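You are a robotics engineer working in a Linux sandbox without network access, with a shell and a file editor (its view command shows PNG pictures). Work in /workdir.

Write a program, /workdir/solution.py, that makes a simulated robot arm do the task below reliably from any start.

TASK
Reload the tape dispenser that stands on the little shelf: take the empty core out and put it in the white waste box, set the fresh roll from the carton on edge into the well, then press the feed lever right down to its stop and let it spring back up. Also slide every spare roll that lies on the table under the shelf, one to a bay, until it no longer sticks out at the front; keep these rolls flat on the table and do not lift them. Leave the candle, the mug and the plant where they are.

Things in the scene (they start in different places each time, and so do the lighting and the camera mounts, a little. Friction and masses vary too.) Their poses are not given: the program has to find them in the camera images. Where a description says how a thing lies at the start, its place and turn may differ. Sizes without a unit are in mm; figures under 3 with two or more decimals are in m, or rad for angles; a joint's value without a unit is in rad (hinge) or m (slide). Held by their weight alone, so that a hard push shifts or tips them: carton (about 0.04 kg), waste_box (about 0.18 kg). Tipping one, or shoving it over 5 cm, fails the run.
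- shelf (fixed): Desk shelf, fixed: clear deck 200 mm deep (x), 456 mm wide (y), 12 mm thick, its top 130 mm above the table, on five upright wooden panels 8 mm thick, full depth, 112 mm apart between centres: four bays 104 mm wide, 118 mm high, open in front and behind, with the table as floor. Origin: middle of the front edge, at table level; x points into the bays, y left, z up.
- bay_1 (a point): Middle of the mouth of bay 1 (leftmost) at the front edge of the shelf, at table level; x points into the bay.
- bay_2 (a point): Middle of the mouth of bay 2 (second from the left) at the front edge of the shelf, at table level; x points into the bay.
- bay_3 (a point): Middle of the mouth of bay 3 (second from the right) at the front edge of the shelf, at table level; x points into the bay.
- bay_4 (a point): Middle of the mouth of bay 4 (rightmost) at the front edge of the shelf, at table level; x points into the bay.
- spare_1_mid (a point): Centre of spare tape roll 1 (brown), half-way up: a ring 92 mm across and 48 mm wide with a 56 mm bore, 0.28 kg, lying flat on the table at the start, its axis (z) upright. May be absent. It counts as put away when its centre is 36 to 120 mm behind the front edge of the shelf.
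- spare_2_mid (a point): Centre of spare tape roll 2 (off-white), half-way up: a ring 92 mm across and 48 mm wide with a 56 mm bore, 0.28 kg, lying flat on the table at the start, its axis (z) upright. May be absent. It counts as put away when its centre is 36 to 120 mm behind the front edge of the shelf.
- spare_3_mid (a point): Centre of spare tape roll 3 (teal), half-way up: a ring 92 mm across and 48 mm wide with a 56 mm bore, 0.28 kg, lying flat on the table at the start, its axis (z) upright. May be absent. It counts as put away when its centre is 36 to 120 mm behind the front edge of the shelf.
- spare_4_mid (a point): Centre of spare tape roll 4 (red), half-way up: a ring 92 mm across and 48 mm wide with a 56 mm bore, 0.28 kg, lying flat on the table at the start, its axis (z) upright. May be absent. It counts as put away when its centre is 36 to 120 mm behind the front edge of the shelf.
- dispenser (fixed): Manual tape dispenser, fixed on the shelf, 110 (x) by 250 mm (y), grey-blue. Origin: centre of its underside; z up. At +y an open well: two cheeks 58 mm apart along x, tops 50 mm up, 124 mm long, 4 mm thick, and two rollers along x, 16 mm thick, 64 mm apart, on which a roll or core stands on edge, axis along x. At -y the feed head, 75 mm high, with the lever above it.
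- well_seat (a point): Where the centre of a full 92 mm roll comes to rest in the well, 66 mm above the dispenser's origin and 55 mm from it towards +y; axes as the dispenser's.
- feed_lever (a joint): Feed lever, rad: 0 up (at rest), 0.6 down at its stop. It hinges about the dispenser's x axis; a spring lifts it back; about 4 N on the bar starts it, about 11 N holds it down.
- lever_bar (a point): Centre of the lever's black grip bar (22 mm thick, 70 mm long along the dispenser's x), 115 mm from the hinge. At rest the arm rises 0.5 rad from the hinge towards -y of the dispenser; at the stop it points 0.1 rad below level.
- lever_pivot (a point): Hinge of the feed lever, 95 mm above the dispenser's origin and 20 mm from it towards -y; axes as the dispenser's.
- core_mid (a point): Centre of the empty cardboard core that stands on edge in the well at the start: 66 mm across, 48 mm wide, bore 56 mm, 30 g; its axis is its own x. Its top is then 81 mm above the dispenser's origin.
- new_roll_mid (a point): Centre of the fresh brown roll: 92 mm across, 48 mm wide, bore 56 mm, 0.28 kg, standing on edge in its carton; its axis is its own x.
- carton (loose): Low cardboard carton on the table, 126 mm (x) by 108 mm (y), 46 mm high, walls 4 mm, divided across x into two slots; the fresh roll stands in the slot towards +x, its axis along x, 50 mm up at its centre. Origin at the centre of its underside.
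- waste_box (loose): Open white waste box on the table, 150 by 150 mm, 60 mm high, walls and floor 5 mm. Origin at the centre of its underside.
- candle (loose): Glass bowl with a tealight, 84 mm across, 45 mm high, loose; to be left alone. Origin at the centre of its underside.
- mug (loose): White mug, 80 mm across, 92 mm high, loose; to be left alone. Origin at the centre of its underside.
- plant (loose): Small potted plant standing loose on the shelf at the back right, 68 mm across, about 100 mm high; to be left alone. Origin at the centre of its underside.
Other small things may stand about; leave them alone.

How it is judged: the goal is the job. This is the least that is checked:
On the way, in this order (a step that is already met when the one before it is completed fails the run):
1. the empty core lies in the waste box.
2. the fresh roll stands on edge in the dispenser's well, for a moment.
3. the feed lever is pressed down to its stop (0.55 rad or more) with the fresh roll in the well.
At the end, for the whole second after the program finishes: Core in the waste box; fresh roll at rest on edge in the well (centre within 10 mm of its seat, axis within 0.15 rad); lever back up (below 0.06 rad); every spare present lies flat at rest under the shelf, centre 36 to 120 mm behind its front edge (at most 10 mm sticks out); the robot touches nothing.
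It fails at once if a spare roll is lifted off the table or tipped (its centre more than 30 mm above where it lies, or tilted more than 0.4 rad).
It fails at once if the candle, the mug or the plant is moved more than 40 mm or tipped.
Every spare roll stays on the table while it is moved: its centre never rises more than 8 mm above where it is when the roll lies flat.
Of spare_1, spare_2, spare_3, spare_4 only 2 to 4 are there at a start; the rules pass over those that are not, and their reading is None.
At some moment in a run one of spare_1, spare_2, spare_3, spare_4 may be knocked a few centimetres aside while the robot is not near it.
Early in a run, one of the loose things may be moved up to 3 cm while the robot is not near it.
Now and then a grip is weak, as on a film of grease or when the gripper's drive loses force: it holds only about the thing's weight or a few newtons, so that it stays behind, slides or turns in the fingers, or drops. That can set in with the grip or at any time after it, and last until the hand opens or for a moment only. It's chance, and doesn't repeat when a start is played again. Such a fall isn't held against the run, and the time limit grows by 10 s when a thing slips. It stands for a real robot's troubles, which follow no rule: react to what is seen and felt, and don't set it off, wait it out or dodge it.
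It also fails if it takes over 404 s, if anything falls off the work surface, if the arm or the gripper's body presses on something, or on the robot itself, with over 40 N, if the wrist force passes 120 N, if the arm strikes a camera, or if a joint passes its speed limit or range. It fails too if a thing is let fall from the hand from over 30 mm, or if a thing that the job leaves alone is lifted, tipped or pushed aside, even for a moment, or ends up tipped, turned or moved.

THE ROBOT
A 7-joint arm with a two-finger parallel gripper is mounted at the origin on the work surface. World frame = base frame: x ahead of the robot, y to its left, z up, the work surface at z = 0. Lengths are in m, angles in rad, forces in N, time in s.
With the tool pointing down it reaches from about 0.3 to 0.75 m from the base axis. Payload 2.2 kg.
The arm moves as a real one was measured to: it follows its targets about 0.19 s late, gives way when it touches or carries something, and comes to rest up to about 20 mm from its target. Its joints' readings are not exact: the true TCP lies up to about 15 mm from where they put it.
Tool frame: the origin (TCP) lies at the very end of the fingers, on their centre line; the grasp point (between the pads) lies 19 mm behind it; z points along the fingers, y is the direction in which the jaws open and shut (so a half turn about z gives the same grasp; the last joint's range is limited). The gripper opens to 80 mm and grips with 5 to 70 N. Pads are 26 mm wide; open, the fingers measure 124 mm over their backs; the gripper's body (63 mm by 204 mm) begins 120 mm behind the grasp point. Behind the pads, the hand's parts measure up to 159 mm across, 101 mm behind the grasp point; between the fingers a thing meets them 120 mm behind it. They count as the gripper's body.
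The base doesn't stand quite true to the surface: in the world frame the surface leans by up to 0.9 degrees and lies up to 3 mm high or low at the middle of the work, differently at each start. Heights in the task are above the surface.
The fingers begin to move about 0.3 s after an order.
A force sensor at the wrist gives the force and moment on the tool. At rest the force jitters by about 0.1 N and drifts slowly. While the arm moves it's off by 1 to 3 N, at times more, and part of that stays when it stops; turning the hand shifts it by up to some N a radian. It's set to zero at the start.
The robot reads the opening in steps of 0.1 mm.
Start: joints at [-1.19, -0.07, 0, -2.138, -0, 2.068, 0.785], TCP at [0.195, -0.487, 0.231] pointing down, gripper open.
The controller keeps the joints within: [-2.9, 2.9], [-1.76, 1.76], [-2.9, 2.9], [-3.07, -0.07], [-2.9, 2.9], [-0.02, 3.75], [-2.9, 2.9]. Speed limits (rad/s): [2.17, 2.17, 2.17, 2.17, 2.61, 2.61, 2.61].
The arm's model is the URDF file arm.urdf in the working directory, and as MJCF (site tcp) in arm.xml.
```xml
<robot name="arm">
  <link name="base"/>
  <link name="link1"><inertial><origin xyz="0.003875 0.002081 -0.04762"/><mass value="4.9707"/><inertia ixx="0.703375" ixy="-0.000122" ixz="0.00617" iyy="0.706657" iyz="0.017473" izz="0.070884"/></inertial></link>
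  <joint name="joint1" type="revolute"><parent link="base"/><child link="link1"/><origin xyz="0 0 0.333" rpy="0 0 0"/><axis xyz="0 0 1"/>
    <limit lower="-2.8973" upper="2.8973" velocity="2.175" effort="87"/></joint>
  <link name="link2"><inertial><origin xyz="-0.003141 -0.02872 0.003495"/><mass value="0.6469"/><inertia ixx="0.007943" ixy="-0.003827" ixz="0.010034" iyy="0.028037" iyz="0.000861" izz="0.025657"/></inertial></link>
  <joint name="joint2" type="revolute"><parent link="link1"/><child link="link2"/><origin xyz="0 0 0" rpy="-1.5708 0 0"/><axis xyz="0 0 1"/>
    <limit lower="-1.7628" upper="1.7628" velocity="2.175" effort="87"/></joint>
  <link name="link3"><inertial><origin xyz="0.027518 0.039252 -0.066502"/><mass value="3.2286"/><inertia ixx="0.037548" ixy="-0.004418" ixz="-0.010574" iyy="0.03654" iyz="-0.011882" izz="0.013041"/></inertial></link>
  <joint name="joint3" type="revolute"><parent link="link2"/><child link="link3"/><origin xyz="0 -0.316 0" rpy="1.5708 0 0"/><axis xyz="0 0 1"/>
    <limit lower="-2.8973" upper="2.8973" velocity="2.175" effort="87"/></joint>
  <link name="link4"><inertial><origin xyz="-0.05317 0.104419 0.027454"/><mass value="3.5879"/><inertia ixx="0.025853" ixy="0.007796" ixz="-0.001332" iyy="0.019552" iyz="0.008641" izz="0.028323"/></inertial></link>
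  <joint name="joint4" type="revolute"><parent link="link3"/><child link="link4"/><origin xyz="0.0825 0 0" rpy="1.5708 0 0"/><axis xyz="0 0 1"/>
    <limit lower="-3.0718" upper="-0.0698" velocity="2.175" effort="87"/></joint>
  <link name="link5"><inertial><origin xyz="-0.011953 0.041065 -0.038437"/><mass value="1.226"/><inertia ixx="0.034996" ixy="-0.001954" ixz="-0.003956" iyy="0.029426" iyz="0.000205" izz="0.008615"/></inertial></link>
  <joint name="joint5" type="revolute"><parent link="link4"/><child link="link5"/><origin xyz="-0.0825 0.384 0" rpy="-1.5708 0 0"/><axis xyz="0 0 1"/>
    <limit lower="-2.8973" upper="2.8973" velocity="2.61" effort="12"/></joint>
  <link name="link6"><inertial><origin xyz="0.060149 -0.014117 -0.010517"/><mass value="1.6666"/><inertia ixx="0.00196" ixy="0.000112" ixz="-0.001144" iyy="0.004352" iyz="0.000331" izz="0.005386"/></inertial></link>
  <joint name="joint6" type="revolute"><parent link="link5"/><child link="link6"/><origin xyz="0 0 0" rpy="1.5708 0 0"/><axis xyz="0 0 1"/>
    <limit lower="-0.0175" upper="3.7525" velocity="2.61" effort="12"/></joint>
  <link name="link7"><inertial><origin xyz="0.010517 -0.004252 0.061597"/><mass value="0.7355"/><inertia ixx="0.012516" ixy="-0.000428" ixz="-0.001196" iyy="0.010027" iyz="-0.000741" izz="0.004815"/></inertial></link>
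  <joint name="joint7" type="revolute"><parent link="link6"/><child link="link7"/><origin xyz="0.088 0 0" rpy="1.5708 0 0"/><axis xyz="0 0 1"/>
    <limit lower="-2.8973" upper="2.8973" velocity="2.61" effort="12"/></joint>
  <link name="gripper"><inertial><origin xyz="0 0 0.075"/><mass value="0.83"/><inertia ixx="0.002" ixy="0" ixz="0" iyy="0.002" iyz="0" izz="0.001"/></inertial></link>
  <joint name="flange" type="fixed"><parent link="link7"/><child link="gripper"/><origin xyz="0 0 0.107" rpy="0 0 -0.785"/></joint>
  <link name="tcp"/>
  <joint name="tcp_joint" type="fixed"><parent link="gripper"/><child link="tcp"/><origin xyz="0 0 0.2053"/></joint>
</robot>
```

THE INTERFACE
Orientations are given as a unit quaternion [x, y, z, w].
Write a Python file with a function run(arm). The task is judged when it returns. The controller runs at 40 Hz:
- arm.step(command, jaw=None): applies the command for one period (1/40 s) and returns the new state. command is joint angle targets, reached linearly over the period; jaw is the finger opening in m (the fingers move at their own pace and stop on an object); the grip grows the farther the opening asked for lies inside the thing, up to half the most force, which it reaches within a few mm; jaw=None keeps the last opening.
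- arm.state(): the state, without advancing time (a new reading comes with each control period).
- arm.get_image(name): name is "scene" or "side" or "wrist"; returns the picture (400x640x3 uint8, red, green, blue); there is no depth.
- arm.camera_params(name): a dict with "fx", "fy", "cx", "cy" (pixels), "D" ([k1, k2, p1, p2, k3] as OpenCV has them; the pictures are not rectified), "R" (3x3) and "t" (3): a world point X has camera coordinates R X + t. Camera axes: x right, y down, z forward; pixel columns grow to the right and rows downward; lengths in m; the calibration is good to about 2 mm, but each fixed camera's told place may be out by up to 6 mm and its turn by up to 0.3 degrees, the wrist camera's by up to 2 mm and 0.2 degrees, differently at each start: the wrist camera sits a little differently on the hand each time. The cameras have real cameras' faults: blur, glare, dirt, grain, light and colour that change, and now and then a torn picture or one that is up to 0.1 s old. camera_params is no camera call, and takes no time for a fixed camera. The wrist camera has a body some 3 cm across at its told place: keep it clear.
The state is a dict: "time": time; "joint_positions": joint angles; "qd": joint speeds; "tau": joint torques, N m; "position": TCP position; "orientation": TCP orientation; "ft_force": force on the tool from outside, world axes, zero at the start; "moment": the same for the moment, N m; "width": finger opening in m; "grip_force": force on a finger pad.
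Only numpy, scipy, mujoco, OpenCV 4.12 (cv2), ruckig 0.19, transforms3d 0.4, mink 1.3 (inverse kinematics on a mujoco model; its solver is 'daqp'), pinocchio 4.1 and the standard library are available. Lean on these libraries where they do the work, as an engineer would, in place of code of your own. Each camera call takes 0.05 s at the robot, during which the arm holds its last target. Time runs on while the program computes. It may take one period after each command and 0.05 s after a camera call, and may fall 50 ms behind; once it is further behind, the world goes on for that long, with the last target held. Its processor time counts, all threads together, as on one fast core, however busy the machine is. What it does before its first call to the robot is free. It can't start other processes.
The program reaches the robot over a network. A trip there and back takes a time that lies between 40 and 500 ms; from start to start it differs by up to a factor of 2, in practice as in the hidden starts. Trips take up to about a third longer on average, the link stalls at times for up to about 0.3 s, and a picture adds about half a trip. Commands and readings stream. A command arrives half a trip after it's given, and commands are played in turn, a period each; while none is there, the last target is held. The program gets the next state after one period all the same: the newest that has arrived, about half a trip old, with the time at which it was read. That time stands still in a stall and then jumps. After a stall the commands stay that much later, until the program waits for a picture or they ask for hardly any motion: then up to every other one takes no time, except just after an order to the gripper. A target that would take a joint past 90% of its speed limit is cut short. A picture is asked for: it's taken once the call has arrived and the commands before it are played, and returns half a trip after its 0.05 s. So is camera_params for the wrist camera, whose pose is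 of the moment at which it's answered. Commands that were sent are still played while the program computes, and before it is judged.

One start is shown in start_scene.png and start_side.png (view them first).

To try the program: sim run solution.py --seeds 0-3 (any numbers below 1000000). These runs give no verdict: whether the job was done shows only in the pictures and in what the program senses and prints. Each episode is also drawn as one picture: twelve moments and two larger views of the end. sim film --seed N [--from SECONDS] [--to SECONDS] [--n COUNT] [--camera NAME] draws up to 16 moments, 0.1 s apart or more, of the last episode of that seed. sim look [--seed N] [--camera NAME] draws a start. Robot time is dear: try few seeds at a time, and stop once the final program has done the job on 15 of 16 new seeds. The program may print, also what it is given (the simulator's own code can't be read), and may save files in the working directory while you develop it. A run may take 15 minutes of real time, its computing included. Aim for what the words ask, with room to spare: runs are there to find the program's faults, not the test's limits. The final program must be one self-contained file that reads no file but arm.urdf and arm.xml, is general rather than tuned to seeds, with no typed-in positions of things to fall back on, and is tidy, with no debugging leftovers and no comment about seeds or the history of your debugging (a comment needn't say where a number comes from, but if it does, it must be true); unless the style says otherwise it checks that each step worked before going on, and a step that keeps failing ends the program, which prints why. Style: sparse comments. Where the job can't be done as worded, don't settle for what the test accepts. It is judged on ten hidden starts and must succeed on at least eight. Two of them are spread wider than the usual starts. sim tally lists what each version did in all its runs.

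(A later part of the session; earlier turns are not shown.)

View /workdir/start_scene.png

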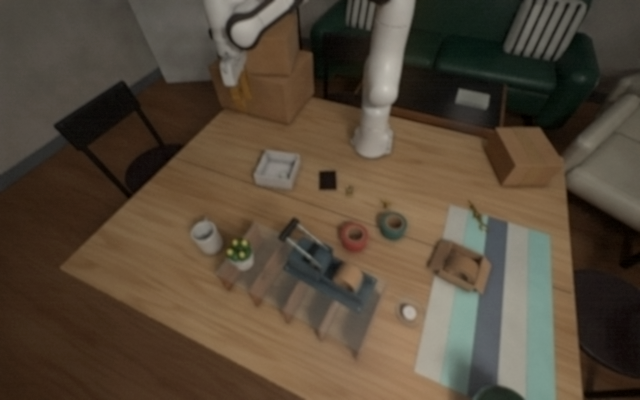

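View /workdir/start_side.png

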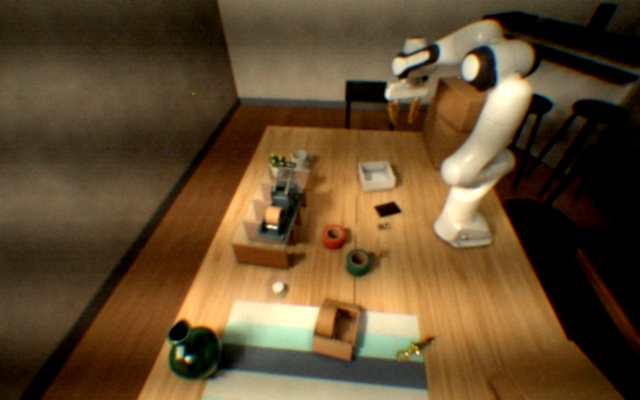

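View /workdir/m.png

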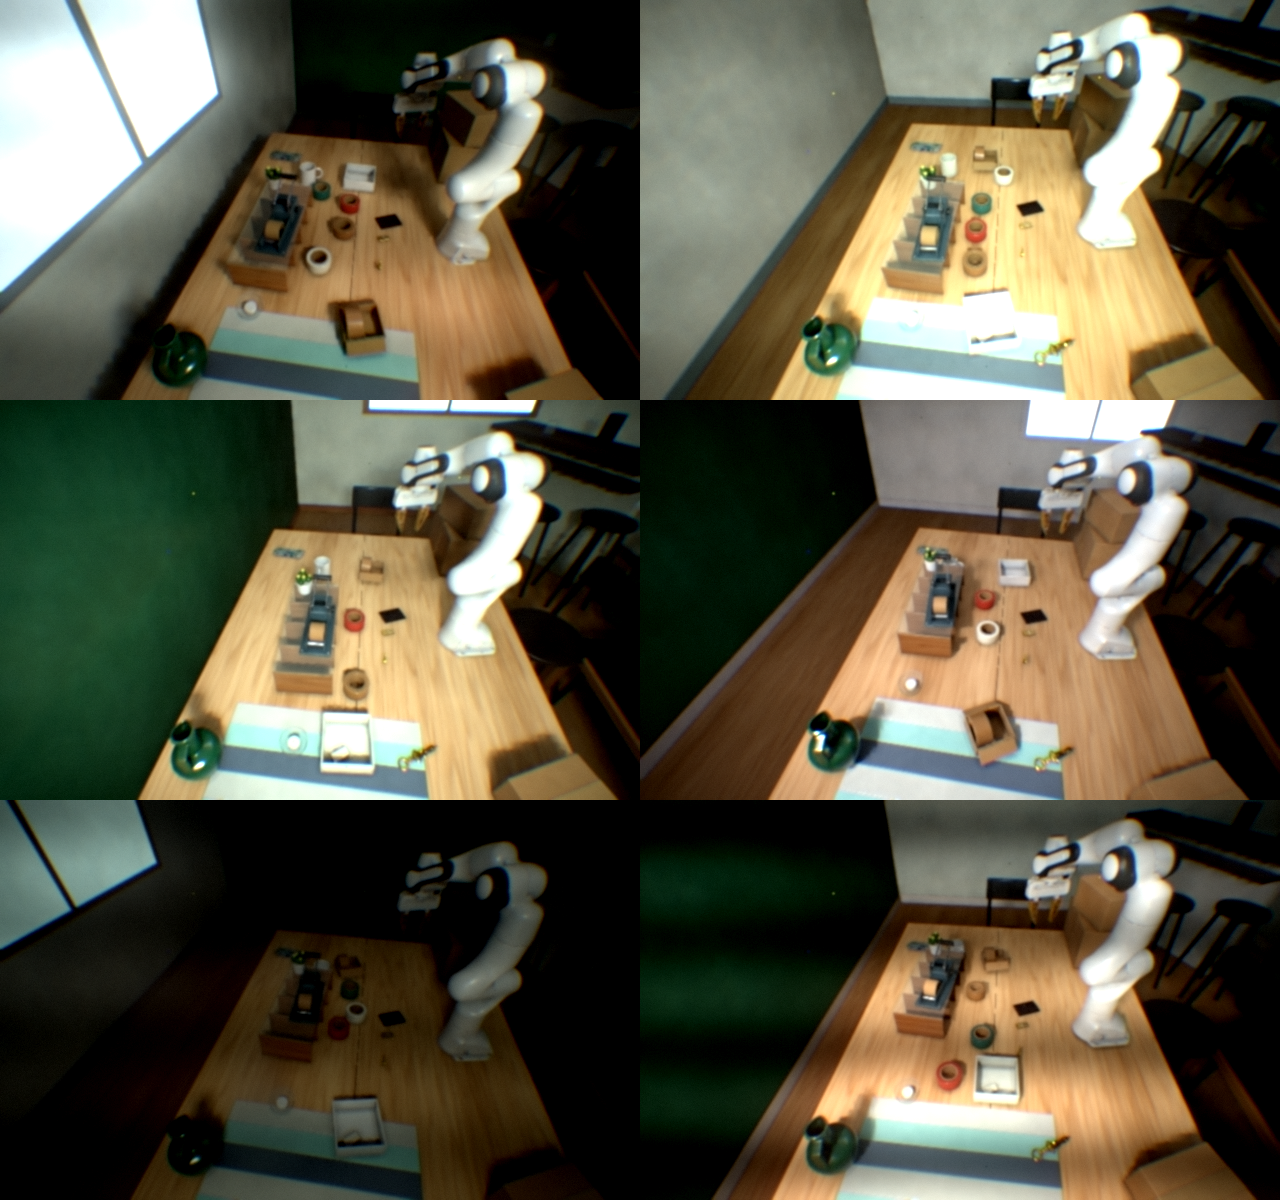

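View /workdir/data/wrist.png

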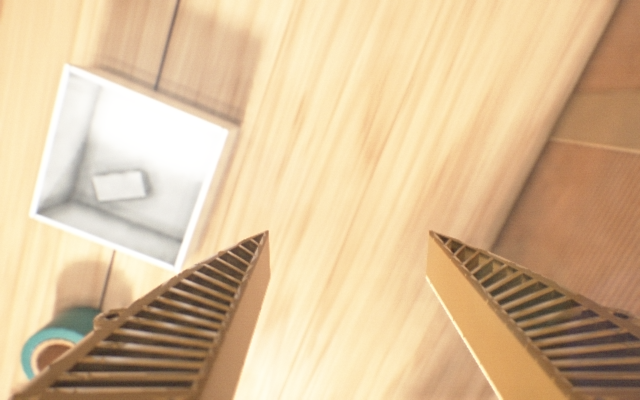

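```bash
cd /workdir; cat > dev/p1.py <<'E'
import numpy as np, cv2, mujoco, mink, pickle, time, ruckig
from scipy.spatial.transform import Rotation as Ro
model=mujoco.MjModel.from_xml_path('arm.xml')
cfg=mink.Configuration(model)
task=mink.FrameTask('tcp','site',1.0,0.3); post=mink.PostureTask(model,cost=[0,0,0.01,0,0,0,0]); post.set_target(np.zeros(7))
def ik(p,R,q):
    cfg.update(q); task.set_target(mink.SE3.from_rotation_and_translation(mink.SO3.from_matrix(R),p))
    for i in range(3):
        cfg.integrate_inplace(mink.solve_ik(cfg,[task,post],1.0,'daqp',damping=1e-6),1.0)
    return cfg.q.copy()
def tool(yaw,tilt=0): return Ro.from_euler('ZYX',[yaw,-tilt,np.pi]).as_matrix()
def run(arm):
    np.set_printoptions(precision=4,suppress=True)
    s=arm.state(); q=s['joint_positions'].copy(); p=s['position'].copy(); R=Ro.from_quat(s['orientation']).as_matrix()
    log=[];views=[]
    fixed={n:(arm.get_image(n),arm.camera_params(n)) for n in('scene','side')}
    for az,r,z,tl in [(-.8,.46,.42,.05),(-.4,.46,.42,.05),(0,.44,.42,.05),(.4,.46,.42,.05),(.8,.46,.42,.05),(.25,.55,.36,.2),(-.2,.55,.36,.2)]:
        p1=np.array([r*np.cos(az),r*np.sin(az),z]);R1=tool(az,tl); rv=Ro.from_matrix(R1@R.T).as_rotvec()
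        n=55
        for i in range(n+25):
            u=min(1,(i+1)/n);u=u**3*(10-15*u+6*u*u)
            pp=p+(p1-p)*u
            q=ik(pp,Ro.from_rotvec(rv*u).as_matrix()@R,q); s=arm.step(q); log.append((q,pp,s))
        p,R=p1,R1
        im=arm.get_image('wrist');c=arm.camera_params('wrist');s=arm.step(q)
        Rt=Ro.from_quat(s['orientation']).as_matrix()
        print(round(s['time'],2),s['position']-p,s['joint_positions']-q,Rt.T@(-c['R'].T@c['t']-s['position']),s['ft_force'])
        views.append((im,c,s))
    pickle.dump((fixed,views,log),open('/workdir/data/s_%05d.pkl'%(abs(fixed['scene'][1]['t'][0])*1e5),'wb')); print(fixed['scene'][1]['t'][0])
E
sim run dev/p1.py --seeds 0-3; ls data
```

```text
seed 0: ran (20.94 s)
  peaks (forces smoothed over 0.04 s; joint_speed as a share of its limit): {'wrist_N': 1.65, 'joint_speed': 0.35}
  printed:
    3.35 [ 0.0017 -0.0022 -0.0067] [-0.0051 -0.0077  0.0045 -0.0279  0.      0.0331 -0.    ] [ 0.0713 -0.013  -0.1845] [-0.9669 -0.0391 -0.2907]
    6.03 [-0.0002 -0.0003 -0.0069] [-0.0053 -0.0092  0.0045 -0.0279  0.      0.0244  0.    ] [ 0.0713 -0.013  -0.1845] [-2.1878 -0.4344 -0.0539]
    8.73 [ 0.0083 -0.0005 -0.0032] [-0.0056  0.0188  0.0046  0.0071 -0.      0.0164  0.    ] [ 0.0713 -0.013  -0.1845] [-2.6337 -1.0457 -0.1195]
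    11.4 [-0.0043 -0.0024 -0.0068] [-0.0057 -0.0134  0.0047 -0.0286 -0.      0.0102 -0.    ] [ 0.0713 -0.013  -0.1845] [-3.4803 -2.2032  0.0089]
    14.07 [-0.0031 -0.0038 -0.0068] [-0.0055 -0.0134  0.0047 -0.0286 -0.      0.0102 -0.    ] [ 0.0713 -0.013  -0.1845] [-3.4368 -3.2346 -0.1055]
    16.72 [-0.0063 -0.0013 -0.0073] [ 0.0158 -0.0064 -0.0155 -0.0198 -0.0002 -0.0009 -0.006 ] [ 0.0713 -0.013  -0.1845] [-3.3273 -1.4249 -0.4149]
    19.39 [-0.0065  0.0019 -0.0056] [ 0.0173 -0.0102 -0.0165 -0.0205 -0.0002 -0.0009 -0.006 ] [ 0.0713 -0.013  -0.1845] [-2.3744 -0.5843 -0.3013]
    0.19975093758782314
seed 1: ran (19.99 s)
  peaks (forces smoothed over 0.04 s; joint_speed as a share of its limit): {'wrist_N': 1.74, 'joint_speed': 0.35}
  printed:
    3.1 [ 0.0018 -0.0022 -0.0067] [-0.0048 -0.0075  0.0042 -0.0278  0.      0.0331 -0.    ] [ 0.0713 -0.013  -0.1845] [0.3058 1.0254 0.0087]
    5.66 [-0.0002 -0.0004 -0.0069] [-0.0051 -0.0092  0.0043 -0.0278  0.      0.0243  0.    ] [ 0.0713 -0.013  -0.1845] [0.6925 1.3699 0.4642]
    8.22 [ 0.0083 -0.0005 -0.0032] [-0.0054  0.0187  0.0044  0.007   0.      0.0164  0.    ] [ 0.0713 -0.013  -0.1845] [0.7064 2.0125 0.2638]
    10.78 [-0.0043 -0.0024 -0.0068] [-0.0056 -0.0133  0.0044 -0.0285 -0.      0.0102 -0.    ] [ 0.0713 -0.013  -0.1845] [ 0.5447  2.7665 -0.0116]
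    13.33 [-0.0031 -0.0038 -0.0068] [-0.0054 -0.0133  0.0045 -0.0285 -0.      0.0102 -0.    ] [ 0.0713 -0.013  -0.1845] [-0.1882  3.3588  0.4591]
    15.91 [-0.0063 -0.0013 -0.0073] [ 0.0158 -0.0064 -0.0155 -0.0198 -0.0002 -0.0009 -0.006 ] [ 0.0713 -0.013  -0.1845] [0.2242 2.5187 0.0781]
    18.47 [-0.0065  0.0017 -0.0057] [ 0.017  -0.0102 -0.0165 -0.0205 -0.0002 -0.0009 -0.006 ] [ 0.0713 -0.013  -0.1845] [0.5152 1.9767 0.5298]
    0.16228629491319738
seed 2: ran (19.0 s)
  peaks (forces smoothed over 0.04 s; joint_speed as a share of its limit): {'wrist_N': 1.65, 'joint_speed': 0.34}
  printed:
    2.88 [ 0.0018 -0.0022 -0.0067] [-0.0051 -0.0078  0.0046 -0.028  -0.      0.0332  0.    ] [ 0.0713 -0.013  -0.1845] [-0.0866  0.1848  0.1075]
    5.32 [-0.0002 -0.0003 -0.0069] [-0.0054 -0.0093  0.0046 -0.028   0.      0.0244  0.    ] [ 0.0713 -0.013  -0.1845] [0.2869 0.5618 0.1951]
    7.78 [ 0.0083 -0.0004 -0.0032] [-0.0056  0.0189  0.0046  0.0071 -0.      0.0164 -0.    ] [ 0.0713 -0.013  -0.1845] [-0.2397  0.6581  0.0683]
    10.22 [-0.0043 -0.0024 -0.0068] [-0.0058 -0.0134  0.0046 -0.0286  0.      0.0102  0.    ] [ 0.0713 -0.013  -0.1845] [-0.4173  0.6215  0.0367]
    12.68 [-0.0031 -0.0038 -0.0068] [-0.0055 -0.0134  0.0046 -0.0285  0.      0.0102 -0.    ] [ 0.0713 -0.013  -0.1845] [-0.4128  0.7109  0.087 ]
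    15.13 [-0.0063 -0.0012 -0.0073] [ 0.0156 -0.0064 -0.0152 -0.0199 -0.0001 -0.0009 -0.0052] [ 0.0713 -0.013  -0.1845] [-0.2509  0.8566  0.1914]
    17.55 [-0.0065  0.0018 -0.0056] [ 0.017  -0.0102 -0.0164 -0.0205 -0.0001 -0.0009 -0.0052] [ 0.0713 -0.013  -0.1845] [-0.2362  0.4593 -0.0642]
    0.22328915809400918
seed 3: ran (19.26 s)
  peaks (forces smoothed over 0.04 s; joint_speed as a share of its limit): {'wrist_N': 1.67, 'joint_speed': 0.35}
  printed:
    2.94 [ 0.0018 -0.0022 -0.0067] [-0.0051 -0.0077  0.0046 -0.028   0.      0.0332 -0.    ] [ 0.0713 -0.013  -0.1845] [-0.3516 -0.2749 -0.4828]
    5.42 [-0.0002 -0.0003 -0.007 ] [-0.0054 -0.0092  0.0046 -0.028  -0.      0.0244 -0.    ] [ 0.0713 -0.013  -0.1845] [-0.6655  0.3383 -0.3338]
    7.9 [ 0.0084 -0.0004 -0.0032] [-0.0055  0.019   0.0046  0.0072 -0.      0.0164 -0.    ] [ 0.0713 -0.013  -0.1845] [-0.8173 -0.3715 -0.2801]
    10.4 [-0.0043 -0.0024 -0.0068] [-0.0059 -0.0135  0.0046 -0.0286 -0.      0.0102  0.    ] [ 0.0713 -0.013  -0.1845] [-0.9041 -0.285  -0.3195]
    12.84 [-0.0031 -0.0038 -0.0068] [-0.0055 -0.0135  0.0047 -0.0286  0.      0.0101  0.    ] [ 0.0713 -0.013  -0.1845] [-0.9682 -0.253  -0.5213]
    15.33 [-0.0063 -0.0013 -0.0073] [ 0.0158 -0.0064 -0.0154 -0.0199 -0.0002 -0.0009 -0.006 ] [ 0.0713 -0.013  -0.1845] [-0.9991 -0.1073 -0.5746]
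    17.81 [-0.0065  0.0018 -0.0056] [ 0.0173 -0.0103 -0.0166 -0.0205 -0.0002 -0.0009 -0.006 ] [ 0.0713 -0.013  -0.1845] [-0.4092  0.3954 -0.3515]
    0.21204217910212178
seed 0 drawn, picture: /workdir/pics/film_5_0.png
seed 1 drawn, picture: /workdir/pics/film_5_1.png
seed 2 drawn, picture: /workdir/pics/film_5_2.png
seed 3 drawn, picture: /workdir/pics/film_5_3.png
4 run
s_16228.pkl
s_19975.pkl
s_21204.pkl
s_22328.pkl
scene.png
side.png
wrist.png
```

```bash
cd /workdir; mv data/s_19975.pkl data/s0.pkl; mv data/s_16228.pkl data/s1.pkl; mv data/s_22328.pkl data/s2.pkl; mv data/s_21204.pkl data/s3.pkl
python -c "
import cv2,numpy as np,pickle
for k in range(4):
  f,v,l=pickle.load(open(f'data/s{k}.pkl','rb'))
  I=[x[0] for x in v]+[f['side'][0]]
  cv2.imwrite(f'm{k}.png',np.vstack([np.hstack(I[i:i+2]) for i in (0,2,4,6)])[...,::-1])"
```

View /workdir/m0.png

View /workdir/m3.png

View /workdir/pics/film_5_1.png

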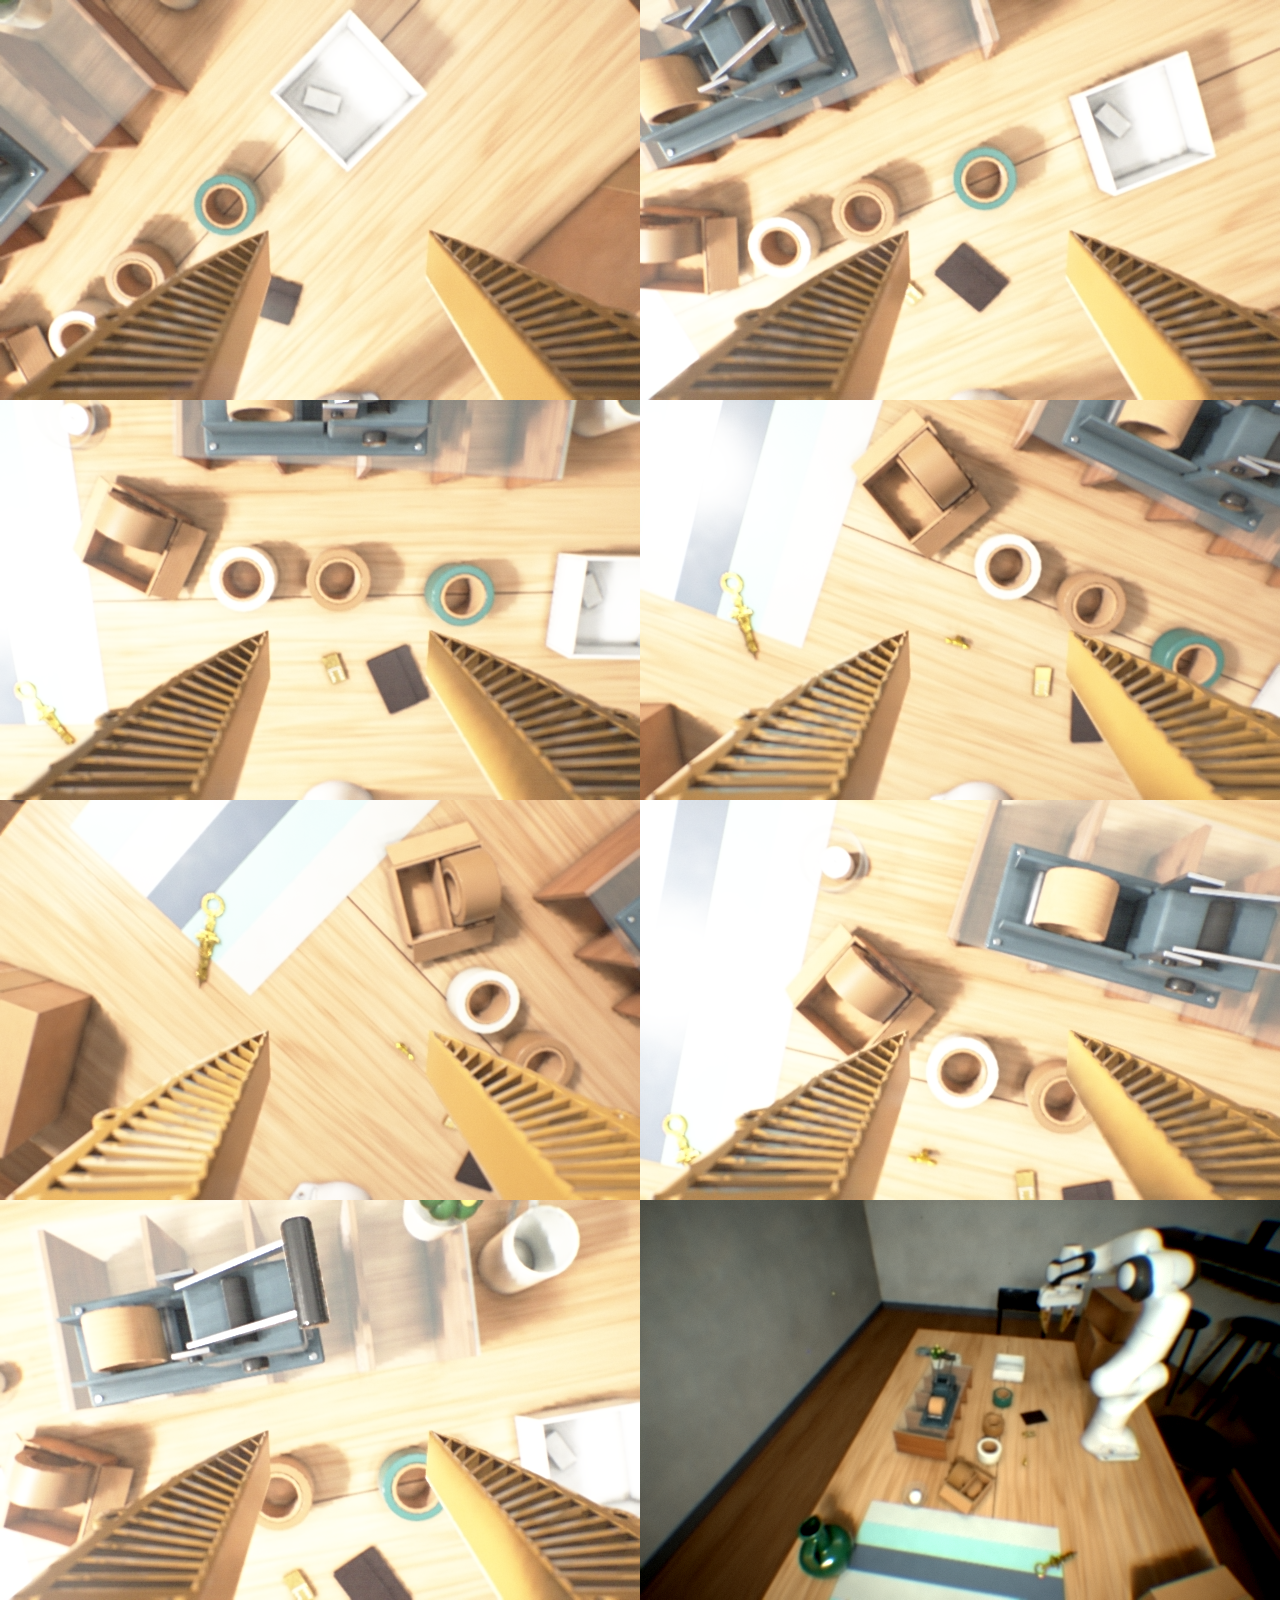

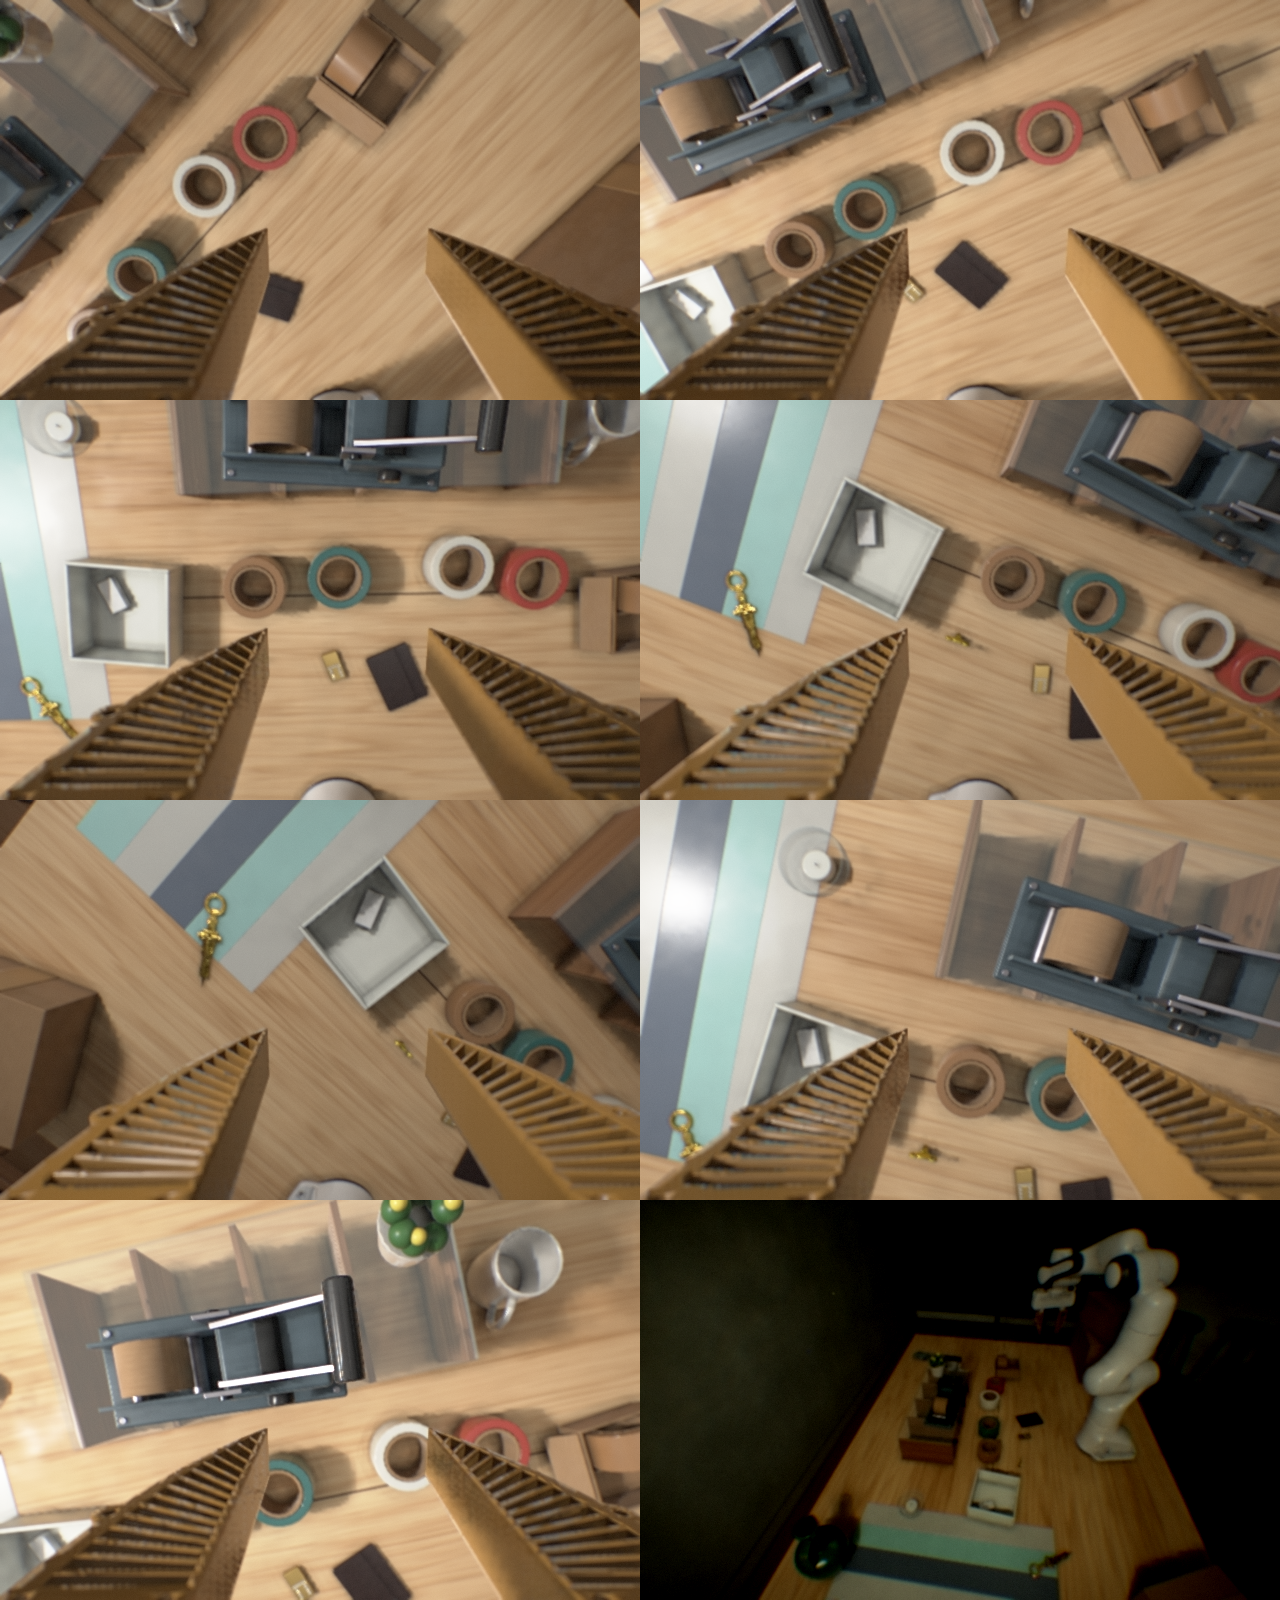

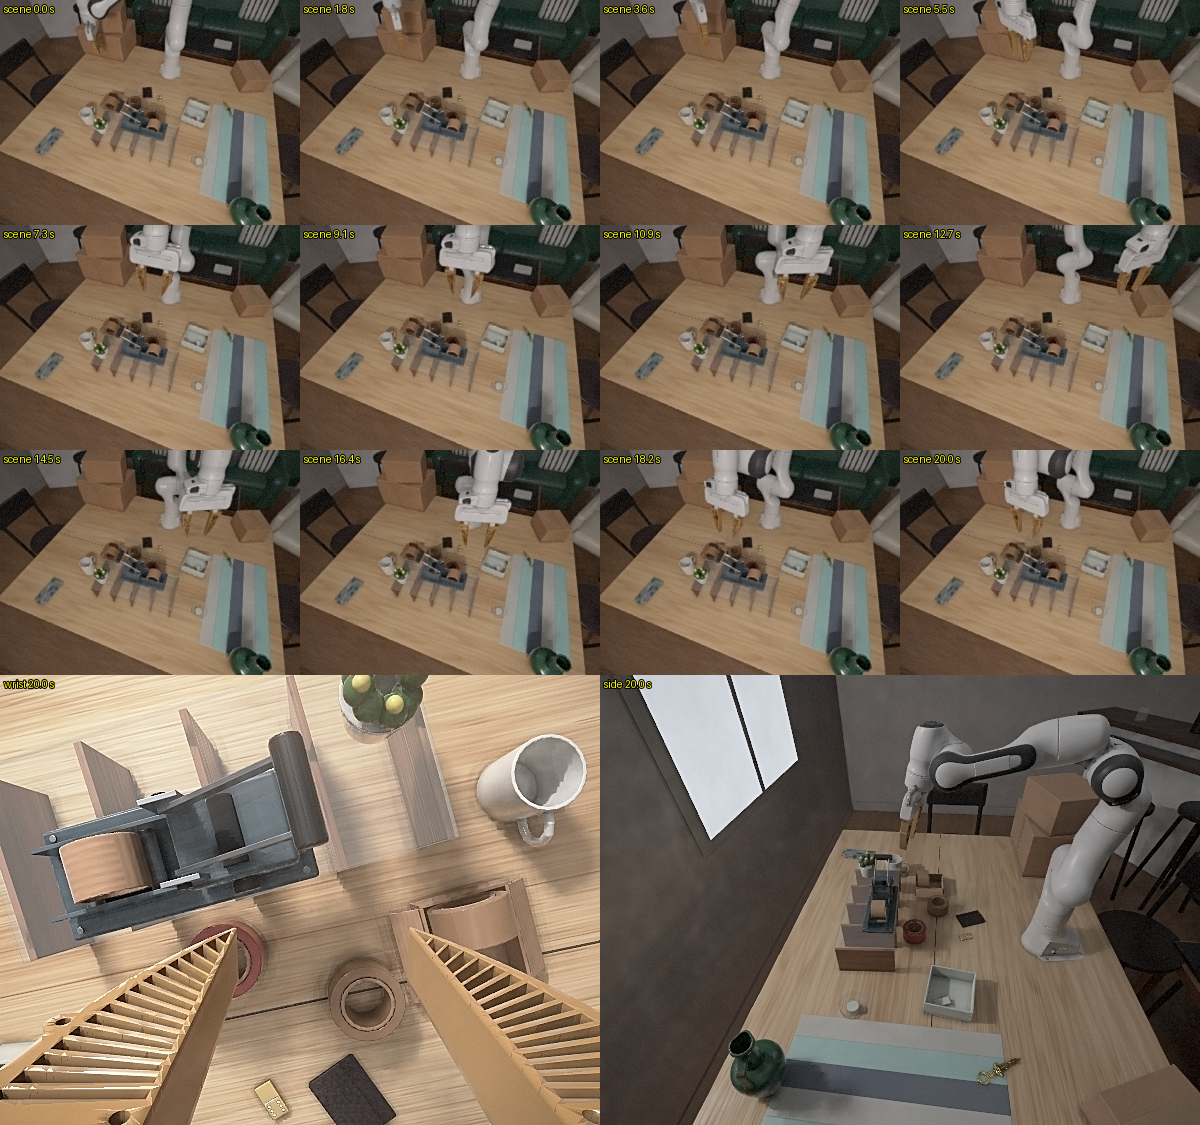

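```bash
cd /workdir; cat > dev/ortho.py <<'E'
import cv2,numpy as np,pickle
def proj(c,P):
    return cv2.projectPoints(P.reshape(-1,3),cv2.Rodrigues(c['R'])[0],c['t'],np.array([[c['fx'],0,c['cx']],[0,c['fy'],c['cy']],[0,0,1]]),c['D'])[0].reshape(P.shape[:-1]+(2,))
def ortho(v,z,x0,x1,y0,y1,r):
    X,Y=np.meshgrid(np.arange(x1,x0,-r),np.arange(y1,y0,-r),indexing='ij')
    uv=proj(v[1],np.stack([X,Y,X*0+z],-1)).astype('f')
    return cv2.remap(v[0],uv,None,cv2.INTER_CUBIC)
if __name__=='__main__':
    rows=[]
    for k in range(4):
        f,v,l=pickle.load(open(f'data/s{k}.pkl','rb'))
        rows.append(np.hstack([ortho(v[i],.13,.42,.78,-.35,.35,.001)[:360,:700] for i in (5,6)]))
    cv2.imwrite('m.png',np.vstack(rows)[...,::-1])
    rows=[]
    for k,i,u,w in [(0,4,450,90),(0,3,280,85),(3,0,375,75),(3,1,530,110)]:
        f,v,l=pickle.load(open(f'data/s{k}.pkl','rb'))
        rows.append(cv2.resize(v[i][0][w-75:w+75,u-80:u+80],None,fx=4,fy=4,interpolation=cv2.INTER_CUBIC))
    cv2.imwrite('m1.png',np.vstack([np.hstack(rows[:2]),np.hstack(rows[2:])])[...,::-1])
E
python dev/ortho.py
```

View /workdir/m.png

View /workdir/m1.png

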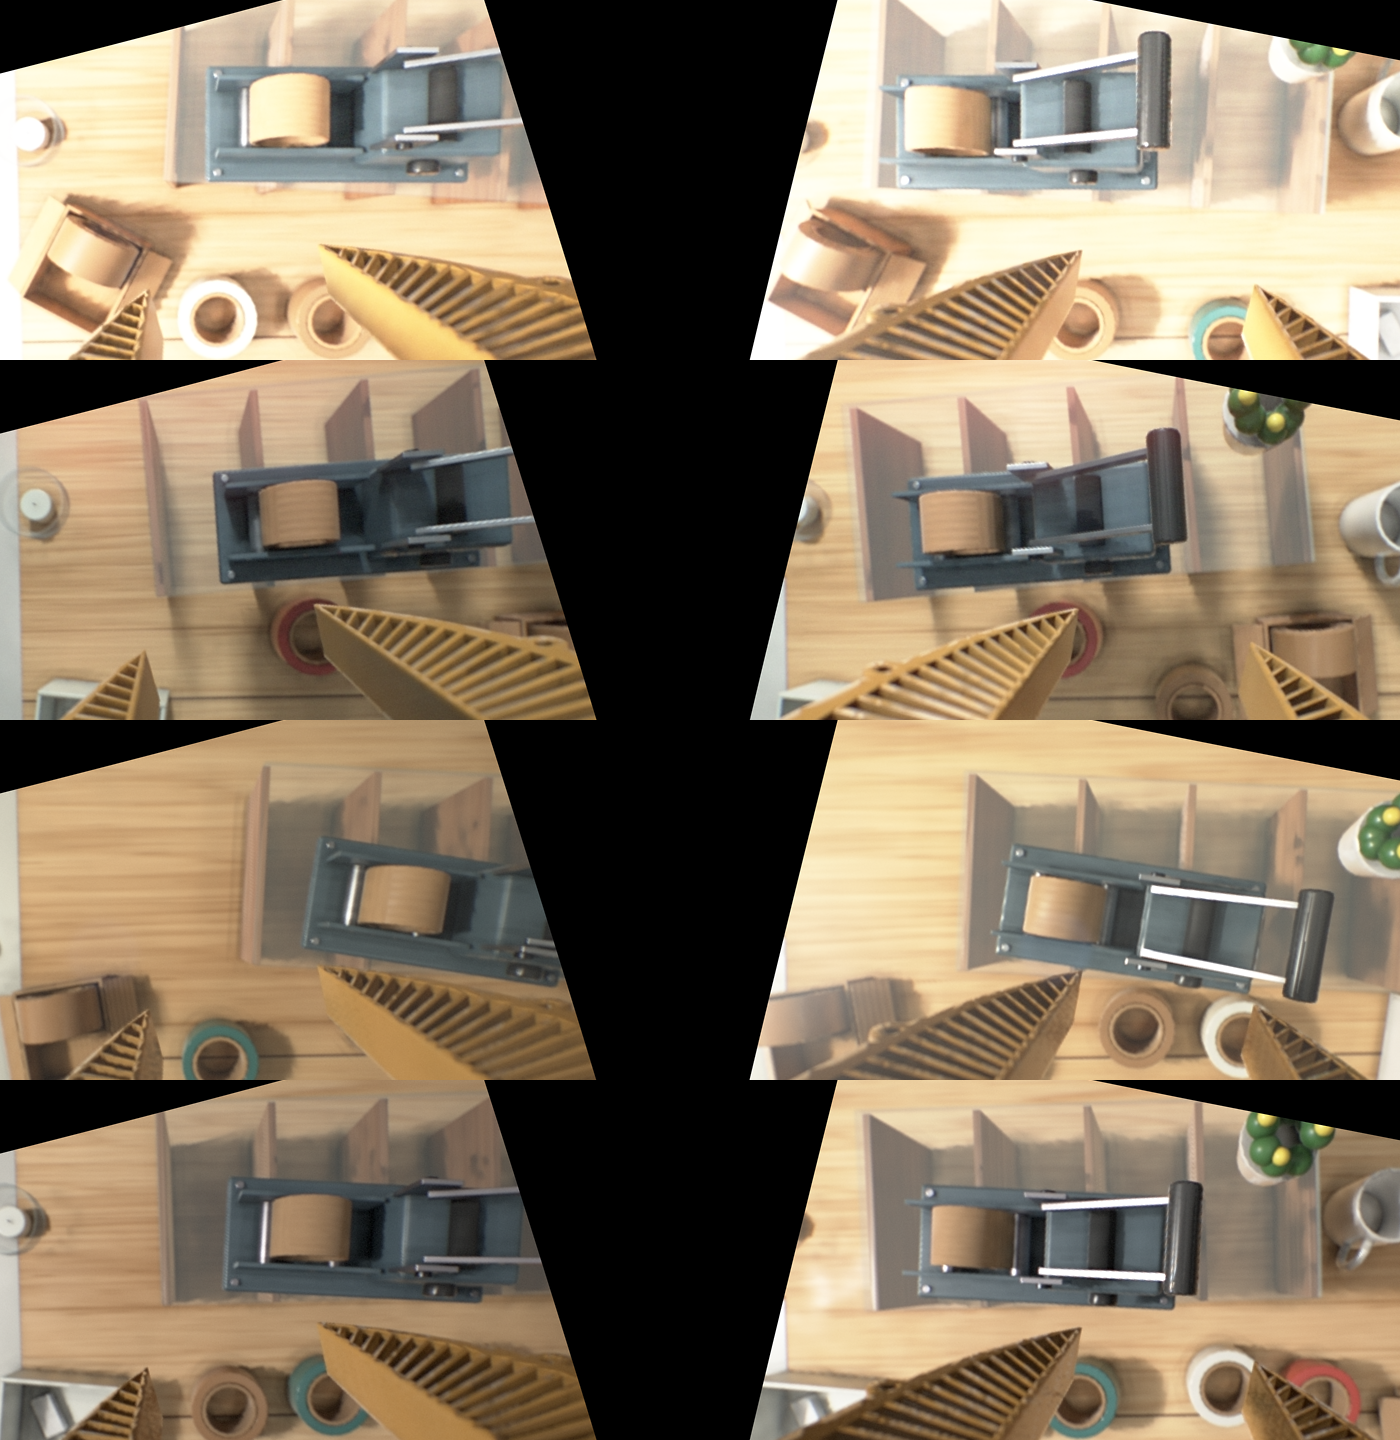

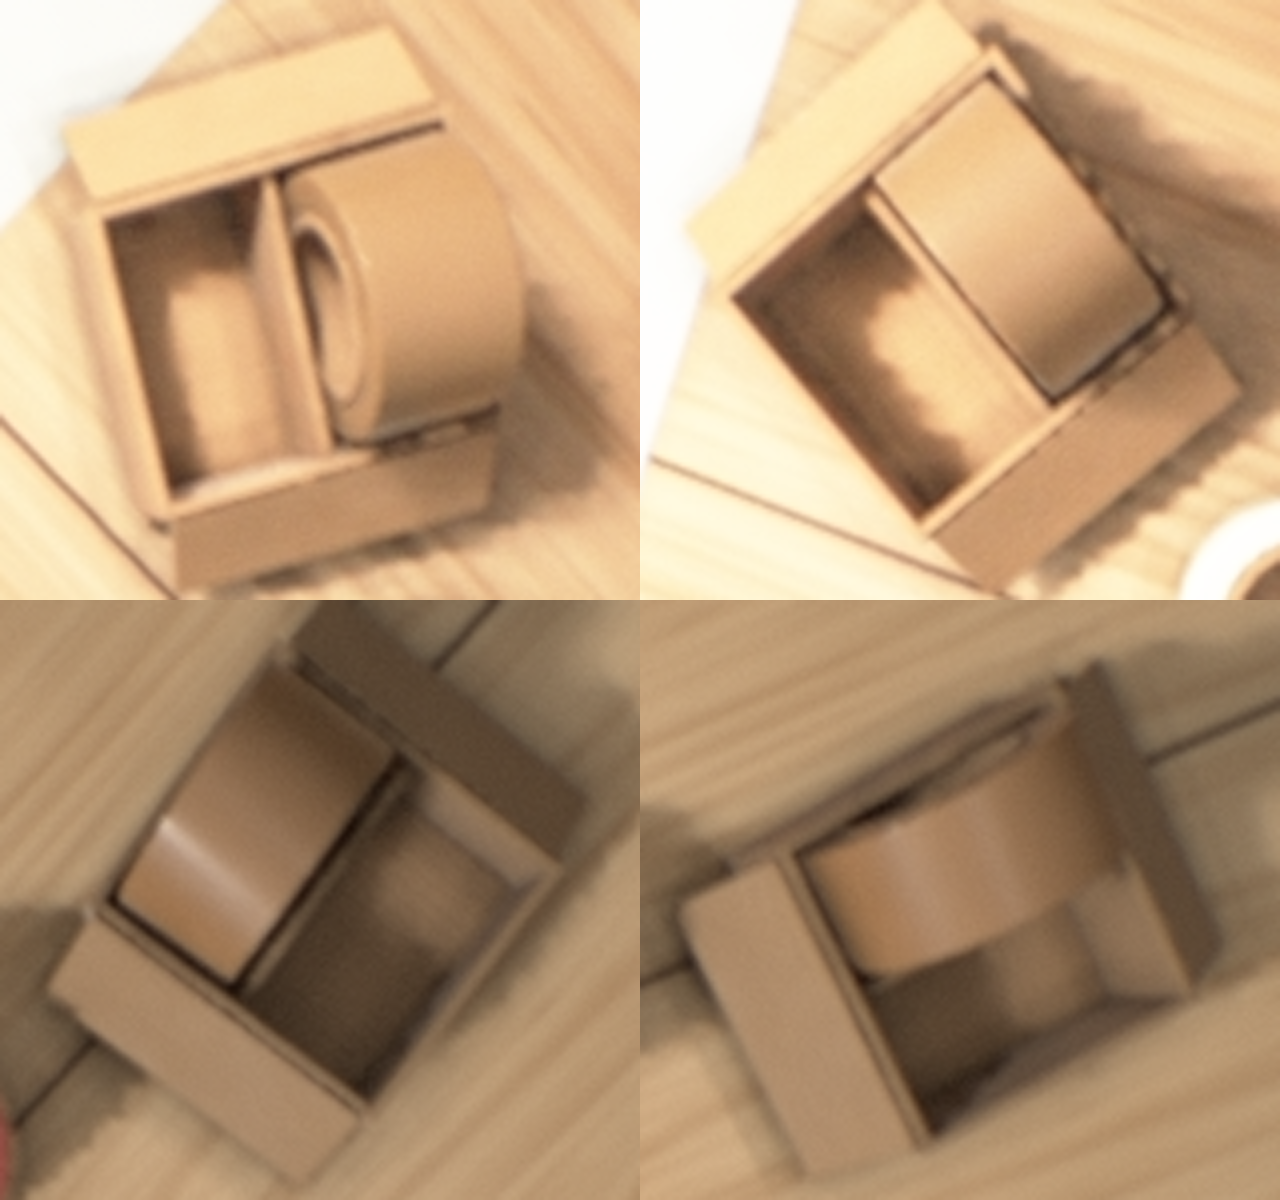

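```bash
cd /workdir; cat > dev/ident.py <<'E'
import numpy as np,pickle,mujoco,cv2
np.set_printoptions(precision=3,suppress=True,linewidth=160)
f,v,l=pickle.load(open('data/s2.pkl','rb'))
Q=np.array([x[0] for x in l]);q=np.array([x[2]['joint_positions'] for x in l]);qd=np.array([x[2]['qd'] for x in l]);T=np.array([x[2]['time'] for x in l]);tau=np.array([x[2]['tau'] for x in l])
m=mujoco.MjModel.from_xml_path('arm.xml');d=mujoco.MjData(m)
G=[]
for a,b in zip(q,qd):
    d.qpos[:]=a;d.qvel[:]=b;mujoco.mj_forward(m,d);G.append(d.qfrc_bias.copy())
tc=tau-np.array(G)
print(T[70:100])
def plot(series,fn):
    im=np.full((200*len(series),1400,3),255,np.uint8)
    for k,ss in enumerate(series):
        cv2.line(im,(0,200*k+100),(1400,200*k+100),(200,200,200))
        for j,(s,c) in enumerate(zip(ss,[(255,0,0),(0,0,255),(0,150,0),(0,0,0)])):
            sc=np.abs(s).max()+1e-9
            cv2.polylines(im,[np.c_[np.linspace(0,1399,len(s)),200*k+100-95*s/sc].astype(np.int32)],0,c);cv2.putText(im,'%.3f'%sc,(5,200*k+15+15*j),0,.45,c)
    cv2.imwrite(fn,im)
plot([[Q[:,j]-q[:,j],qd[:,j],tc[:,j],np.gradient(Q[:,j])*40] for j in range(7)],'m.png')
for i in range(79,560,80): print(Q[i]-q[i],tc[i-5:i].mean(0))
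E
python dev/ident.py
```

View /workdir/m.png

```text
[2.217 2.233 2.25  2.275 2.317 2.342 2.367 2.392 2.417 2.433 2.908 2.933 2.958 2.983 3.008 3.033 3.058 3.083 3.108 3.133 3.158 3.183 3.192 3.233 3.25  3.275
 3.308 3.333 3.358 3.383]
[ 0.005  0.008 -0.005  0.028  0.    -0.033  0.   ] [ 0.054 -0.772 -0.539  1.844  0.007 -0.762 -0.078]
[ 0.005  0.009 -0.005  0.028 -0.    -0.024  0.   ] [ 0.04  -0.855 -0.536  2.042 -0.013 -0.392 -0.026]
[ 0.006 -0.019 -0.005 -0.007  0.    -0.016 -0.   ] [ 0.097 -2.157 -0.503  0.328  0.036 -0.664 -0.039]
[ 0.006  0.013 -0.005  0.029  0.    -0.01   0.   ] [ 0.124 -0.8   -0.425  2.18  -0.006  0.269 -0.066]
[ 0.006  0.013 -0.005  0.029 -0.    -0.01  -0.   ] [ 0.162 -0.942 -0.409  2.188  0.018  0.17  -0.051]
[-0.016  0.006  0.015  0.02   0.     0.001  0.005] [-0.878 -1.37   0.423  2.146 -0.039  0.589  0.122]
[-0.017  0.01   0.016  0.021  0.     0.001  0.005] [-0.961 -0.628  0.479  1.907  0.008  0.564  0.131]
```

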